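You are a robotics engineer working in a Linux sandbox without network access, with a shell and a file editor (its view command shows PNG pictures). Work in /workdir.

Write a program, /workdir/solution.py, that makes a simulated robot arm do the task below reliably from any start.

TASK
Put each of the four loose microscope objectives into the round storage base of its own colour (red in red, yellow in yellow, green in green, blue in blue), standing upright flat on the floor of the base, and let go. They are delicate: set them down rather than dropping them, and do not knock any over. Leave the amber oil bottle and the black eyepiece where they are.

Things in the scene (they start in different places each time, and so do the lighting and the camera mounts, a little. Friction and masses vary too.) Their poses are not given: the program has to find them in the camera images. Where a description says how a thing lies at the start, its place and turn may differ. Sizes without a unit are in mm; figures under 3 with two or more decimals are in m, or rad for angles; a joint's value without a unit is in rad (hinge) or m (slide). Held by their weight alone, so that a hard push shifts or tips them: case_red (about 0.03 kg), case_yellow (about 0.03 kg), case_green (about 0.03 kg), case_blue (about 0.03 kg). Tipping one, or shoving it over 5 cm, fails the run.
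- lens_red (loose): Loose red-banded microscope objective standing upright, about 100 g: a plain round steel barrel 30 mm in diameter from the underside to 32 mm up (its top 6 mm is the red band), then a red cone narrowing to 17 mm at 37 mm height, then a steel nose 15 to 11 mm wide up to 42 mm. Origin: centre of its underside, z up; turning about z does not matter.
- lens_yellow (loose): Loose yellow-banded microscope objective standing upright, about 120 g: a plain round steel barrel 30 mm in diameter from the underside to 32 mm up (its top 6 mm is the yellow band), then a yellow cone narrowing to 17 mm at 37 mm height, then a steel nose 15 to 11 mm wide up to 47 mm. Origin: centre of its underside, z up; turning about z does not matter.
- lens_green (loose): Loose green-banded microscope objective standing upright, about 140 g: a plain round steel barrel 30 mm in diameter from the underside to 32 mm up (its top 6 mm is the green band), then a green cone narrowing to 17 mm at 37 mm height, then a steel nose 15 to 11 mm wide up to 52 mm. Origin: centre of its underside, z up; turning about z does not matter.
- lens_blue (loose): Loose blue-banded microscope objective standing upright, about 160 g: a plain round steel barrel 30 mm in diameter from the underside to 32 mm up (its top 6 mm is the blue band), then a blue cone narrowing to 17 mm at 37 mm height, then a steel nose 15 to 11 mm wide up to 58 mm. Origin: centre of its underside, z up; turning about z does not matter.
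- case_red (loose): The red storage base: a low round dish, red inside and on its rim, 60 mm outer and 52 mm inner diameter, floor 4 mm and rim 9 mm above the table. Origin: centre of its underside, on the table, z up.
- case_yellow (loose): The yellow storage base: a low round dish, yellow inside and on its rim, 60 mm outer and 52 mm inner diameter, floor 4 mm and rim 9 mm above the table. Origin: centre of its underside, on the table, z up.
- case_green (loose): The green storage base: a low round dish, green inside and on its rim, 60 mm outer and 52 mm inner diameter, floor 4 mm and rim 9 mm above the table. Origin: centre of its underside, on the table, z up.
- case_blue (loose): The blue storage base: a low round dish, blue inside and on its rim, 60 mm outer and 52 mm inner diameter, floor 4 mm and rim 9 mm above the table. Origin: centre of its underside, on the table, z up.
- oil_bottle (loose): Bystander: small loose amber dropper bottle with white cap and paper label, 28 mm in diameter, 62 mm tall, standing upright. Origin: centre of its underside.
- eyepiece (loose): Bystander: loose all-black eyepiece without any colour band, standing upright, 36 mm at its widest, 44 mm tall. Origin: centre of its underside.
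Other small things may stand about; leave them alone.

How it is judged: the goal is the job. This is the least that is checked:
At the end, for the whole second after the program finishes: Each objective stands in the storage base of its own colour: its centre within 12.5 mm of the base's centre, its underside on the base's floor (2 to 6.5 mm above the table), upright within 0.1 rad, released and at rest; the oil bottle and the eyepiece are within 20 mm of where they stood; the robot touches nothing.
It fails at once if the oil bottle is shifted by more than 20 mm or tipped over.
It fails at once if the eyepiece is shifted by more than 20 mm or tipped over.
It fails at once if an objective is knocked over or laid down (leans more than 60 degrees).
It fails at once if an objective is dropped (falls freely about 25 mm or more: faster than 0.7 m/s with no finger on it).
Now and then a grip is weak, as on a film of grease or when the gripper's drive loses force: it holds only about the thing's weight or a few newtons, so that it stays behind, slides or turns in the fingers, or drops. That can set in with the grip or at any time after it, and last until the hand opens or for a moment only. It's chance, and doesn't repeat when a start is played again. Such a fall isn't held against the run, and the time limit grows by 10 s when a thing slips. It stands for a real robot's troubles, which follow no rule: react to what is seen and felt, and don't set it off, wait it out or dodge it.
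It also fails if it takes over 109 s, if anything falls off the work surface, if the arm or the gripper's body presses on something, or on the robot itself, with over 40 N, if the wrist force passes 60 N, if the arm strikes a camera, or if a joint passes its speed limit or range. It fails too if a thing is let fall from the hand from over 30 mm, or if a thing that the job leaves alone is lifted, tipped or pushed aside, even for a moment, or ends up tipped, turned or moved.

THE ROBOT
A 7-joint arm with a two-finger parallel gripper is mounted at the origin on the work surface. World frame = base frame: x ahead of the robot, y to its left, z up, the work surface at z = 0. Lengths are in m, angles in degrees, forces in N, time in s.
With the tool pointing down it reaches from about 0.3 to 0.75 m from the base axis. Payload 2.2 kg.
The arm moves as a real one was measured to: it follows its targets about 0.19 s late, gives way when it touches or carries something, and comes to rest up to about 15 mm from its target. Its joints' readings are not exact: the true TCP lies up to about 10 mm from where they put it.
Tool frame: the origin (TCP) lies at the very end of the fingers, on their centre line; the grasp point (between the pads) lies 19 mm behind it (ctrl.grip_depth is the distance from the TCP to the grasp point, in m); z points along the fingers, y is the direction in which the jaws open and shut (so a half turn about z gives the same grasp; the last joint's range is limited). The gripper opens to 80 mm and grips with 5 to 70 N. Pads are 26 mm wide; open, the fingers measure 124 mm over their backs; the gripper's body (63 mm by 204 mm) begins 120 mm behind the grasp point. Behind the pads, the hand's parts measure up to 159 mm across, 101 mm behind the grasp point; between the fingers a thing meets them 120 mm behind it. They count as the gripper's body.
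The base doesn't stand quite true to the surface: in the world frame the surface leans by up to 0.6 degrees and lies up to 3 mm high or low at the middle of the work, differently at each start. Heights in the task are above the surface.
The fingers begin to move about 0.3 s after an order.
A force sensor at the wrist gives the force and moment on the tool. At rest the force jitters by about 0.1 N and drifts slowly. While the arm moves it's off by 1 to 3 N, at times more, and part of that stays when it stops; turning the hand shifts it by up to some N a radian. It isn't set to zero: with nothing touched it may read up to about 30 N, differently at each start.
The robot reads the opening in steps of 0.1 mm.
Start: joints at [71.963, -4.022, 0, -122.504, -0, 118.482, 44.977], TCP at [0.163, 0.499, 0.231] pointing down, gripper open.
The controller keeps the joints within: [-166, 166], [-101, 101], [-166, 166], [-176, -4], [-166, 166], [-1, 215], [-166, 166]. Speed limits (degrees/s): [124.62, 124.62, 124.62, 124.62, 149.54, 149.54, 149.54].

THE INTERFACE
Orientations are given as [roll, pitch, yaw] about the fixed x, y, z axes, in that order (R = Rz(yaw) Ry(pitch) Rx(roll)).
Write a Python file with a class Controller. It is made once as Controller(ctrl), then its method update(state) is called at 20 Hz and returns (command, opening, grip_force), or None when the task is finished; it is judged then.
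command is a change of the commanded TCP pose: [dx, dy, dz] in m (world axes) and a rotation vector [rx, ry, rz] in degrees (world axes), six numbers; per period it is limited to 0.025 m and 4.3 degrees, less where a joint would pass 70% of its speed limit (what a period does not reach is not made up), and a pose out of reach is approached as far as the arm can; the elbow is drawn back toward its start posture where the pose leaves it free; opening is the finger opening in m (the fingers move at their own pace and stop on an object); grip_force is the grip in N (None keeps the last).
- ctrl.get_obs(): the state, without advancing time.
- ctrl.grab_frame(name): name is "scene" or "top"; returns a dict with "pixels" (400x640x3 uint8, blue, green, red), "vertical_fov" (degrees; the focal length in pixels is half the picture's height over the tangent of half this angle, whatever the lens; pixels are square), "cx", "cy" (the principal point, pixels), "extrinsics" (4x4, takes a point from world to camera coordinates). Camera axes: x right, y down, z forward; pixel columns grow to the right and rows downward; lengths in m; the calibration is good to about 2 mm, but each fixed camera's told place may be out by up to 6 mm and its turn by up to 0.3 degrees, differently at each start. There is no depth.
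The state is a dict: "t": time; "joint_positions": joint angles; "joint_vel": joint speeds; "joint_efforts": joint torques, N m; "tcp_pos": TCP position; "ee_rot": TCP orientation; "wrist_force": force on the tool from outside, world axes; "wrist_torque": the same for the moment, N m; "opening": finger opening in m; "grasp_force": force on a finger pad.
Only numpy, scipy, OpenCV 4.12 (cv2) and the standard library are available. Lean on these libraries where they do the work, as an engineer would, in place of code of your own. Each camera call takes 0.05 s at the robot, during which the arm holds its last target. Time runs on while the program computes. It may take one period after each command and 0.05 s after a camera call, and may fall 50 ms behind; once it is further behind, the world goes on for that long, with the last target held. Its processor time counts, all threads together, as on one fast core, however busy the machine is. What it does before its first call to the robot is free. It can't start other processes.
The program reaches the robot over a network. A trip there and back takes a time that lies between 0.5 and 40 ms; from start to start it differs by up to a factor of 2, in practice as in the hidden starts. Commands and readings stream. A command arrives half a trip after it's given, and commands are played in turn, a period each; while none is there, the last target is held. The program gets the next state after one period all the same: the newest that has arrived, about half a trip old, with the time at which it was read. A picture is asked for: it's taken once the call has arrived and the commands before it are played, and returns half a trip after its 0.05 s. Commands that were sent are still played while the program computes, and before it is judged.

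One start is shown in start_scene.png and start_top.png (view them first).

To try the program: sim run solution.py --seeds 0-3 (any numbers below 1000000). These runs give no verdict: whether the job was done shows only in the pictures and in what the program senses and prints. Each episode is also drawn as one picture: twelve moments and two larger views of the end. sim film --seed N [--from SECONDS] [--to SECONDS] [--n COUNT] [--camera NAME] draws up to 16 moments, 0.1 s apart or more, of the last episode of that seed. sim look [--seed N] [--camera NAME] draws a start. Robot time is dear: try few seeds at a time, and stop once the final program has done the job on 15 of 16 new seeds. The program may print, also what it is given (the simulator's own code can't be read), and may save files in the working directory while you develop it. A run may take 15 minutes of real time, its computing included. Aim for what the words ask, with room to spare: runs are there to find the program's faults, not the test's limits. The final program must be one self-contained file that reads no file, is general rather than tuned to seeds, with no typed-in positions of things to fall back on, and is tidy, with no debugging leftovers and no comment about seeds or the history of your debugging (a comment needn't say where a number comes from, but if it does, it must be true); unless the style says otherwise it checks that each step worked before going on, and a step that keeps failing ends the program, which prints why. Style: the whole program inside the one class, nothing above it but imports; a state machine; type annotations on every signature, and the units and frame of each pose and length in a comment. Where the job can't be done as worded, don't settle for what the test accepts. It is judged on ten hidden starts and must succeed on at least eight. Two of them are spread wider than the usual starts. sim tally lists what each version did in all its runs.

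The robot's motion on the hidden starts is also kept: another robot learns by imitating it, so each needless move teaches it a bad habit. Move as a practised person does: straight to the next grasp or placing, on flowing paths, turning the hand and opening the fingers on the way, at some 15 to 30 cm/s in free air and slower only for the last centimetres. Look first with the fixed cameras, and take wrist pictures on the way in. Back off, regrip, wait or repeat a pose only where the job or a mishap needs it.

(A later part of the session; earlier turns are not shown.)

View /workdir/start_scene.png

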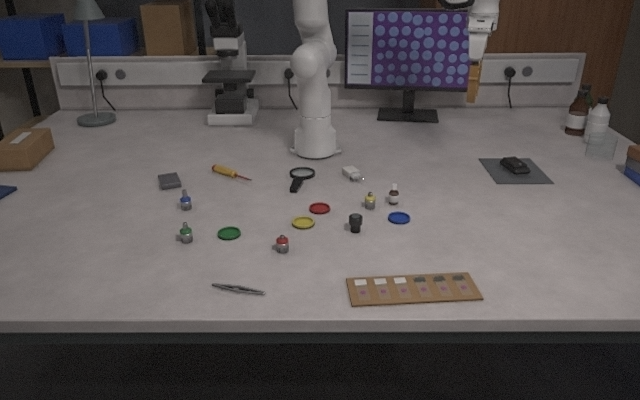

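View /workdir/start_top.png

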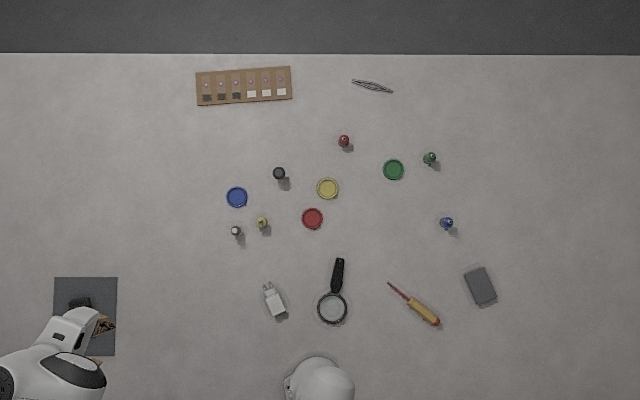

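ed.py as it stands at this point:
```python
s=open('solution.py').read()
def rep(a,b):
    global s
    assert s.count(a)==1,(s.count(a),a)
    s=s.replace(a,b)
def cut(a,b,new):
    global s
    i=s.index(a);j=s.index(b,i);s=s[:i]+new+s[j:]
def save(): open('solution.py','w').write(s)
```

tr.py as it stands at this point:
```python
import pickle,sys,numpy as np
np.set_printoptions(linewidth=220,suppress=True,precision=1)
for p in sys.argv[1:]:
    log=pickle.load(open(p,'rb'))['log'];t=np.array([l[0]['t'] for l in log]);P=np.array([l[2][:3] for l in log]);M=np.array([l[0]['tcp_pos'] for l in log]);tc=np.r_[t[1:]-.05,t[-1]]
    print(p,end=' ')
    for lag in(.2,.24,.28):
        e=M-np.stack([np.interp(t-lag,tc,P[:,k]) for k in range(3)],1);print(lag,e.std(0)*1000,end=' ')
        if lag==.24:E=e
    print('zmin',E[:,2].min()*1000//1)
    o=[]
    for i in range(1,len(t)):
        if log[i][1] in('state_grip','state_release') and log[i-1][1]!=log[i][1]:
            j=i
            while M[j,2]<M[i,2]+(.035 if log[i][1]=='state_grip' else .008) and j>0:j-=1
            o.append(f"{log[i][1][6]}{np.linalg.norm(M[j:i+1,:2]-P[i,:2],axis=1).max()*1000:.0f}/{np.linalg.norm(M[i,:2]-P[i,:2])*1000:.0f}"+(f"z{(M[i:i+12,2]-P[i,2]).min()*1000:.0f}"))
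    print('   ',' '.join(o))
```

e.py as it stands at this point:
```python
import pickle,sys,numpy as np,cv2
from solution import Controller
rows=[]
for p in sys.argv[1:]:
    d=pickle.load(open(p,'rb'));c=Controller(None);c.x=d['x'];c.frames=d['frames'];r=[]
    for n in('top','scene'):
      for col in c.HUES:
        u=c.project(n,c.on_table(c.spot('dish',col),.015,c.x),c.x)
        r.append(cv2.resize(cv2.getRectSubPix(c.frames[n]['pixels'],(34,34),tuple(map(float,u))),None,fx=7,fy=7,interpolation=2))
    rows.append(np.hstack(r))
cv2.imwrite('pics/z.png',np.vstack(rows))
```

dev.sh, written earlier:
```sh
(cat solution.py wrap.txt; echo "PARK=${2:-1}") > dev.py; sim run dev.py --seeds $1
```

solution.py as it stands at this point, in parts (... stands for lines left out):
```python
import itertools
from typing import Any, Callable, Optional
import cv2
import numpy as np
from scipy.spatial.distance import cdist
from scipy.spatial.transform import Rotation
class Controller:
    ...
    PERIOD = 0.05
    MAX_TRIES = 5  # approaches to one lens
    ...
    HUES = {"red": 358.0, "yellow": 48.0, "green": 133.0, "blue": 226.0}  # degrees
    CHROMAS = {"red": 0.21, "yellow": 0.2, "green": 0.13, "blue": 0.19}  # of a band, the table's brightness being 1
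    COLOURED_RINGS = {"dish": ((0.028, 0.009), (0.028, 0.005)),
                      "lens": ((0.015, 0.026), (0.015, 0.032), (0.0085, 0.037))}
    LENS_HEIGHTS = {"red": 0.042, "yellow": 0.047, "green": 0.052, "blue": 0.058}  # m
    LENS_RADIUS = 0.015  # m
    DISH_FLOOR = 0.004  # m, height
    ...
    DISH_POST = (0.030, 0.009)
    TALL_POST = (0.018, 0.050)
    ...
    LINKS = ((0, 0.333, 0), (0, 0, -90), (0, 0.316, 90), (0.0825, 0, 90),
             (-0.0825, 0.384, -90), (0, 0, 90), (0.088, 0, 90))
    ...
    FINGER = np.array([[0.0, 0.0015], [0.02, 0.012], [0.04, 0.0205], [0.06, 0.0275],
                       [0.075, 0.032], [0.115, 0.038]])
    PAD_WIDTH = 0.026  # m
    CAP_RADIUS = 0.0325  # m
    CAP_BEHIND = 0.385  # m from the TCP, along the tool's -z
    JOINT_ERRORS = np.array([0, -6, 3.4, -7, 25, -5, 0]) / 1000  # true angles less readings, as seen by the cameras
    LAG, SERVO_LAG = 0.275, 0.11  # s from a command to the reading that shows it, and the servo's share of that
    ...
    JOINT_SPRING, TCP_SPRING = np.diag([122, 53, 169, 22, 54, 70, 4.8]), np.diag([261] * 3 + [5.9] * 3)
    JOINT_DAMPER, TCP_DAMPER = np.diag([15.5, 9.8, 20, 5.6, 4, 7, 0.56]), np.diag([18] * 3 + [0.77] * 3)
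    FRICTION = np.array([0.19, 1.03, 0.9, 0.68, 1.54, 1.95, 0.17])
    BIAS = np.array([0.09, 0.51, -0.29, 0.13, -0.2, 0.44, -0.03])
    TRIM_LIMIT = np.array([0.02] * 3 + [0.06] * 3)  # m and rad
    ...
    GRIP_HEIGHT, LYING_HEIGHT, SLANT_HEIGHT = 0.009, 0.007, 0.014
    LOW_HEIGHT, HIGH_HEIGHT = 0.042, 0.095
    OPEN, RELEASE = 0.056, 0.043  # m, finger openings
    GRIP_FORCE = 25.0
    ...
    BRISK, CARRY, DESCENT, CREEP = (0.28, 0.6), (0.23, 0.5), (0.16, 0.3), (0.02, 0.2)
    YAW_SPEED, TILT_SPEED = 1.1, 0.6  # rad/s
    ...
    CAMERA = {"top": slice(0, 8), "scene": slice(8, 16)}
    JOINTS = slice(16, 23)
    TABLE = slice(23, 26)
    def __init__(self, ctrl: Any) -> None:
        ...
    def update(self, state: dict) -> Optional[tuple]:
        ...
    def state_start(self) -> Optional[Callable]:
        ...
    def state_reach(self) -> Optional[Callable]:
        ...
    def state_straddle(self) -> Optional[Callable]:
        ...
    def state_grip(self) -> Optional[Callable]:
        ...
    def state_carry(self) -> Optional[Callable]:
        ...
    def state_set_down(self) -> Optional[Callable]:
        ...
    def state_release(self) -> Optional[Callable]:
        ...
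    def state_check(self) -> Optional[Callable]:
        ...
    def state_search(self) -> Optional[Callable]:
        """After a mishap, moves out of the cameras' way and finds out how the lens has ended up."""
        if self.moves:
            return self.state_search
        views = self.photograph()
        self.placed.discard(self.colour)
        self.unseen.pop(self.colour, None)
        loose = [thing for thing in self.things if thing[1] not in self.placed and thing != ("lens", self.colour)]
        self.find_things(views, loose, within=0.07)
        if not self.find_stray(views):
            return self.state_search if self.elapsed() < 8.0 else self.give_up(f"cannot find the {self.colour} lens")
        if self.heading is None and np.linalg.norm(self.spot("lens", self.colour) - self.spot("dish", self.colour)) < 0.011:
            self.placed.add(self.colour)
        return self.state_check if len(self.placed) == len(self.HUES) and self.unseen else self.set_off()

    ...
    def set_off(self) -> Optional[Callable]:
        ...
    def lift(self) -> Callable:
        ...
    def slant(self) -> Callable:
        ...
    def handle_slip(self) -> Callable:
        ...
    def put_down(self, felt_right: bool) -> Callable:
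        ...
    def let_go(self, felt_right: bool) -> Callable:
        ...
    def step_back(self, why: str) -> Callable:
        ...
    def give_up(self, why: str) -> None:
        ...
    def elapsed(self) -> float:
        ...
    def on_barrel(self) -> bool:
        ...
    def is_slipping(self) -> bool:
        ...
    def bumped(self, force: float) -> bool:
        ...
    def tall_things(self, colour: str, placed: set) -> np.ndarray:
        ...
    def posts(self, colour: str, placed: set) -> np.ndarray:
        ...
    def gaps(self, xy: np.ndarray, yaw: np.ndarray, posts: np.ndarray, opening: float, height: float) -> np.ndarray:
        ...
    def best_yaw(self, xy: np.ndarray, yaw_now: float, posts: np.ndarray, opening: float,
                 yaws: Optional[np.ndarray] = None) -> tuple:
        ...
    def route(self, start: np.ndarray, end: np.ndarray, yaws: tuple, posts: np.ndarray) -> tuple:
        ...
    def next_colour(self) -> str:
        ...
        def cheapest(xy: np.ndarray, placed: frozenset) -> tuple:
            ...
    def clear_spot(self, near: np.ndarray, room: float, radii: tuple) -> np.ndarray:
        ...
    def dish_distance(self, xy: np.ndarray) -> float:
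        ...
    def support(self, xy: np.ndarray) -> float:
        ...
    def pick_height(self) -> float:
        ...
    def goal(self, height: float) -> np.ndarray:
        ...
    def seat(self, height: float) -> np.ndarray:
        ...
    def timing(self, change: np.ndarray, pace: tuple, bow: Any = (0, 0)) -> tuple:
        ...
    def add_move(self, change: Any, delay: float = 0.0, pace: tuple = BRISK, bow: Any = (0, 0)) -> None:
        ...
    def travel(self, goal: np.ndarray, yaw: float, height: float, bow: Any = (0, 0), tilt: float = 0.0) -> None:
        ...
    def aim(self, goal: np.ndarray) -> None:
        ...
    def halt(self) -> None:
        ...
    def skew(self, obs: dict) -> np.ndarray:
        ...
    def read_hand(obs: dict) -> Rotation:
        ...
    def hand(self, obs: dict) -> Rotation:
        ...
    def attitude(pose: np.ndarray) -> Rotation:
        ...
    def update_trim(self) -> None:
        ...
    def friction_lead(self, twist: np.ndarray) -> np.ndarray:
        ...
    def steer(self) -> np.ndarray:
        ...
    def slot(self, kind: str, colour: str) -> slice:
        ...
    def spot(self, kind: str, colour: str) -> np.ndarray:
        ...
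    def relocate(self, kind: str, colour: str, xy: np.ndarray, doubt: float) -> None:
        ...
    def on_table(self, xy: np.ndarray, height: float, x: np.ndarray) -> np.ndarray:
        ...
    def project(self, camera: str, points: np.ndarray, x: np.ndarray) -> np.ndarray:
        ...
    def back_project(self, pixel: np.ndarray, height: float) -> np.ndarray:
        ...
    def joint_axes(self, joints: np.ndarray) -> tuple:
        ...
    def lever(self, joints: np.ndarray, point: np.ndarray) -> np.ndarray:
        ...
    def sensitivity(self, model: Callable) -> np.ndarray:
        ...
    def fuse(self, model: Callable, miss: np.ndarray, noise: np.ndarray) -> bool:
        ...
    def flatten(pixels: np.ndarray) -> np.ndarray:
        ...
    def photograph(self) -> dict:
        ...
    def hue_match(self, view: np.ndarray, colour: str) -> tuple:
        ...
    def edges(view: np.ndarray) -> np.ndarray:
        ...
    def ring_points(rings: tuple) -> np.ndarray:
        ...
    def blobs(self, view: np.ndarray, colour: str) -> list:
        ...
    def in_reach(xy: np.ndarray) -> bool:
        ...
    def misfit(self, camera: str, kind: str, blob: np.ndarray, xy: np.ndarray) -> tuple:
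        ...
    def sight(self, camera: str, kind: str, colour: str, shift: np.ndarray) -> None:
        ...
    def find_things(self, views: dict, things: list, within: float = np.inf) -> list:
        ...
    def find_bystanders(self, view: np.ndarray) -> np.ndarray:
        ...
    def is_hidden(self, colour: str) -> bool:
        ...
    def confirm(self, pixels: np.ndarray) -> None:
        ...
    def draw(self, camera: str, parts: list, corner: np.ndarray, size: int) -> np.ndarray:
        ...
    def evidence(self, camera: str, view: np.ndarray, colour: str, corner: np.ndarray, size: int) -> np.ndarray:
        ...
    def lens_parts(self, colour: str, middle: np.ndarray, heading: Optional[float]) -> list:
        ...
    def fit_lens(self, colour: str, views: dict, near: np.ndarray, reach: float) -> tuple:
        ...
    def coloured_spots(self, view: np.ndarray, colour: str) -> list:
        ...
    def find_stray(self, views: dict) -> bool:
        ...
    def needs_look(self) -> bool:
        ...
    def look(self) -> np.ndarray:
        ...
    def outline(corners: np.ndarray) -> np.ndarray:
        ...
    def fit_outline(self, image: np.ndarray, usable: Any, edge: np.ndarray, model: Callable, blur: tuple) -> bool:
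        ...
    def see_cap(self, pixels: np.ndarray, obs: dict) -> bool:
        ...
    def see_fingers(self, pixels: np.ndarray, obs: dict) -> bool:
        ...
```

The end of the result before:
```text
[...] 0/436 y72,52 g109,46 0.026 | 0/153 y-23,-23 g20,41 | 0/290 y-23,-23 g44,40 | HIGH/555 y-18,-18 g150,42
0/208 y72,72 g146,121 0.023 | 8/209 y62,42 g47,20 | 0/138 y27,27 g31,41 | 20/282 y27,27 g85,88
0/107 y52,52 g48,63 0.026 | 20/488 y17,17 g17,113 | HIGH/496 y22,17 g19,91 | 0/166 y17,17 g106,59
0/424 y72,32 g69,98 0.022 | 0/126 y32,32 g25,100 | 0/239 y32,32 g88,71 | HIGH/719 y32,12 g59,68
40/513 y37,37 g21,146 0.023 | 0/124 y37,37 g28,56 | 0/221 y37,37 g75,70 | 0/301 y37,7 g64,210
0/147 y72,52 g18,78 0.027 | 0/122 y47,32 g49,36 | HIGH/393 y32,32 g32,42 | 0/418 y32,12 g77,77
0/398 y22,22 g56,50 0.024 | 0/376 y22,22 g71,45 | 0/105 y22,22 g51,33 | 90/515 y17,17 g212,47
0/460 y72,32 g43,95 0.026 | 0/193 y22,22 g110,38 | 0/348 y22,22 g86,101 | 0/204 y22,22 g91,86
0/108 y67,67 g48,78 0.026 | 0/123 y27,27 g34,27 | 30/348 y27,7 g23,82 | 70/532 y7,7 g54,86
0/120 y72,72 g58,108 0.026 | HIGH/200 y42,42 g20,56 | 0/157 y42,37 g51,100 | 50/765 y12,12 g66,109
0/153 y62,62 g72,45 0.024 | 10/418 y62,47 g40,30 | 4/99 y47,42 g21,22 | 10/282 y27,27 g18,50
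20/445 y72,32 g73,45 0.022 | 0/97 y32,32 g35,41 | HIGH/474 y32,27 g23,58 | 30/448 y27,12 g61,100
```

```bash
cd /workdir; python3 - <<'E'
from ed import *
rep("return self.state_check if len(self.placed) == len(self.HUES) and self.unseen else self.set_off()","return self.state_check if self.unseen and self.heading is None else self.set_off()")
save()
E
mkdir -p old; mv runs/* old/; bash dev.sh 100-105 | grep -v drawn; python3 tr.py runs/*; python3 e.py runs/*
```

View /workdir/pics/z.png

```text
seed 100: ran (34.39 s, 1.09 s of it while the program computed)
  peaks (forces smoothed over 0.04 s; joint_speed as a share of its limit): {'wrist_N': 4.73, 'joint_speed': 0.39}
  printed:
    All four objectives stand in their bases.
    
     8.6 put b [-1.6 -1.5 -0.4] hold [-1.8  0.   7.7] True fit b1 0.50 [-6. -1.] 
     15.6 put r [-0.4 -0.7  0.1] hold [ 0.2 -0.   8.2] True fit r1 0.48 [-4. -2.] 
     22.1 put g [-1.9 -2.8  0.4] hold [0.1 0.  9.1] True fit g1 0.61 [-3. -4.] 
     29.0 put y [-0.1 -2.7  1.4] hold [-1.1 -0.   8.6] True fit y1 0.54 [-3.  0.]
    end 30.2 tries [1, 1, 1, 1] rejected 0 {'r': '0.35 [ 2. -2.]  dish 1', 'y': '0.33 [-1. -3.]  dish 1', 'g': '0.39 [-2. -6.]  dish 1', 'b': '0.30 [-5.  0.]  dish 1'}
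    /workdir/runs/27630_2109.pkl
seed 101: ran (33.66 s, 1.1 s of it while the program computed)
  peaks (forces smoothed over 0.04 s; joint_speed as a share of its limit): {'wrist_N': 6.21, 'joint_speed': 0.44}
  printed:
    All four objectives stand in their bases.
    
     10.1 put g [-1.7 -2.2  1.7] hold [-1.   0.  11.1] True fit g1 0.66 [-8. -3.] 
     16.5 put b [-2.  -1.7  1.2] hold [-1.6 -0.   8.1] True fit b1 0.41 [-5. -3.] 
     22.1 put y [-0.3 -2.6  0.3] hold [ 0.3 -0.   8.3] True fit y1 0.50 [-1. -3.] 
     28.3 put r [-0.8 -1.5  2. ] hold [-0.1 -0.   8.3] True fit r1 0.56 [-4. -2.]
    end 29.5 tries [1, 1, 1, 1] rejected 0 {'r': '0.36 [-1. -1.]  dish 1', 'y': '0.33 [ 0. -2.]  dish 1', 'g': '0.43 [-6. -2.]  dish 1', 'b': '0.33 [-4. -1.]  dish 1'}
    /workdir/runs/27625_19922.pkl
seed 102: ran (35.53 s, 1.09 s of it while the program computed)
  peaks (forces smoothed over 0.04 s; joint_speed as a share of its limit): {'wrist_N': 4.85, 'joint_speed': 0.51}
  printed:
    All four objectives stand in their bases.
    
     8.3 put y [-1.1  0.8  1.2] hold [-0.7  0.   7.6] True fit y1 0.59 [-5.  2.] 
     15.2 put b [-1.   1.6  1.4] hold [-1.  -0.   8.2] True fit b1 0.49 [-6.  0.] 
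     22.6 put g [-2.1 -1.2  0.6] hold [-0.4 -0.   8.8] True fit g1 0.59 [-7.  1.] 
     29.9 put r [ 0.4 -2.3 -0.3] hold [-0.2  0.   8. ] True fit r1 0.59 [-3.  0.]
    end 31.1 tries [1, 1, 1, 1] rejected 0 {'r': '0.38 [-2.  1.]  dish 2', 'y': '0.38 [-6.  3.]  dish 1', 'g': '0.40 [-7.  1.]  dish 1', 'b': '0.32 [-3.  3.]  dish 2'}
    /workdir/runs/27628_10802.pkl
seed 103: ran (42.78 s, 1.05 s of it while the program computed)
  peaks (forces smoothed over 0.04 s; joint_speed as a share of its limit): {'wrist_N': 5.09, 'joint_speed': 0.42}
  printed:
    All four objectives stand in their bases.
    
     10.3 put y [-0.1 -3.9  0.2] hold [ 0.2 -0.  11.1] True fit y1 0.39 [-5. -3.] 
     19.9 put b [-3.  -2.8  1. ] hold [-1.   0.  10.2] True fit b1 0.50 [-9. -4.] 
     28.5 put g [ 0.1 -3.5 -0.7] hold [-0.1  0.   8.8] True fit g1 0.44 [-2. -3.] 
     37.6 put r [ 0.9 -3.5  0. ] hold [-1.8  0.   9.3] True fit r1 0.58 [-1.  0.]
    end 38.8 tries [1, 1, 1, 1] rejected 0 {'r': '0.37 [ 1. -1.]  dish 2', 'y': '0.24 [-2. -4.]  dish 2', 'g': '0.36 [ 0. -4.]  dish 1', 'b': '0.33 [-7. -5.]  dish 1'}
    /workdir/runs/27633_18793.pkl
seed 104: ran (34.93 s, 1.07 s of it while the program computed)
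  peaks (forces smoothed over 0.04 s; joint_speed as a share of its limit): {'wrist_N': 4.43, 'joint_speed': 0.39}
  printed:
    All four objectives stand in their bases.
    
     7.0 put y [-1.8  0.3  1. ] hold [-1.5  0.   7.8] True fit y1 0.50 [-7.  1.] 
     13.8 put r [ 0.6  1.2 -0.9] hold [-2.3 -0.   8. ] True fit r1 0.55 [-2.  1.] 
     21.1 put b [-1.2 -1.8  0.5] hold [-1.5  0.   8.1] True fit b1 0.50 [-6. -2.] 
     29.5 put g [ 1.  -3.   1.2] hold [0.2 0.  8.6] True fit g1 0.61 [-3.  0.]
    end 30.7 tries [1, 1, 1, 1] rejected 0 {'r': '0.38 [0. 3.]  dish 2', 'y': '0.36 [-3.  2.]  dish 1', 'g': '0.38 [0. 1.]  dish 2', 'b': '0.38 [-3. -1.]  dish 1'}
    /workdir/runs/27661_1313.pkl
seed 105: ran (36.39 s, 0.97 s of it while the program computed)
  peaks (forces smoothed over 0.04 s; joint_speed as a share of its limit): {'wrist_N': 4.9, 'joint_speed': 0.43}
  printed:
    All four objectives stand in their bases.
    
     8.6 put r [2.4 0.4 0.1] hold [-1.2  0.  10. ] True fit r1 0.56 [-1. -1.] 
     15.2 put y [-0.2 -2.1  1.2] hold [-3.  -0.   7.9] True fit y1 0.35 [-4.  1.] 
     23.7 put g [ 0.5 -2.  -0.2] hold [-0.8  0.   8. ] True fit g1 0.31 [-12.  11.]-30 
     31.6 put b [ 0.5 -4.1  0.7] hold [-2.   0.   9.8] True fit g1 0.55 [-4. -5.] fit b1 0.43 [-2. -3.]
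    end 32.8 tries [1, 1, 1, 1] rejected 0 {'r': '0.36 [-2. -1.]  dish 1', 'y': '0.37 [-4. -3.]  dish 1', 'g': '0.35 [-2. -6.]  dish 1', 'b': '0.31 [-3. -3.]  dish 2'}
    /workdir/runs/27668_27180.pkl
6 run
runs/27625_19922.pkl 0.2 [4.6 7.8 4.9] 0.24 [2.5 3.6 3.1] 0.28 [1.8 2.6 2.7] zmin -8.0
    g5/2z-0 r4/2z-0 g2/2z-1 r4/2z-0 g2/1z-1 r4/2z-0 g2/2z-1 r3/2z-0
runs/27628_10802.pkl 0.2 [6.3 7.7 5.2] 0.24 [3.4 3.7 3.3] 0.28 [1.7 2.2 2.6] zmin -9.0
    g3/3z-2 r2/2z-0 g2/1z-2 r3/2z-0 g3/3z-1 r4/2z-0 g4/3z-1 r5/2z-0
runs/27630_2109.pkl 0.2 [5.  7.8 5.5] 0.24 [2.9 3.5 3.3] 0.28 [2.1 2.3 2.5] zmin -8.0
    g3/3z-2 r4/2z-0 g2/1z-1 r3/0z-0 g4/2z-1 r5/3z-0 g4/2z-1 r3/2z-0
runs/27633_18793.pkl 0.2 [ 4.3 11.1  4.3] 0.24 [2.5 5.6 2.5] 0.28 [2.  3.2 2.3] zmin -6.0
    g4/3z-2 r6/3z-0 g7/3z-1 r6/4z-0 g6/3z-1 r4/3z-0 g4/3z-0 r8/3z-0
runs/27661_1313.pkl 0.2 [4.3 7.6 5. ] 0.24 [2.3 3.5 3. ] 0.28 [2.1 2.9 2.8] zmin -7.0
    g3/3z-1 r3/2z-0 g2/2z-1 r3/2z-0 g3/3z-1 r3/2z-0 g3/2z-1 r9/2z-0
runs/27668_27180.pkl 0.2 [6.4 9.1 5.3] 0.24 [3.5 4.7 3.2] 0.28 [1.9 2.3 2.4] zmin -9.0
    g4/2z-2 r3/3z-0 g3/3z-2 r3/2z-0 g3/3z-1 r3/2z-0 g3/3z0 r7/4z-0
```

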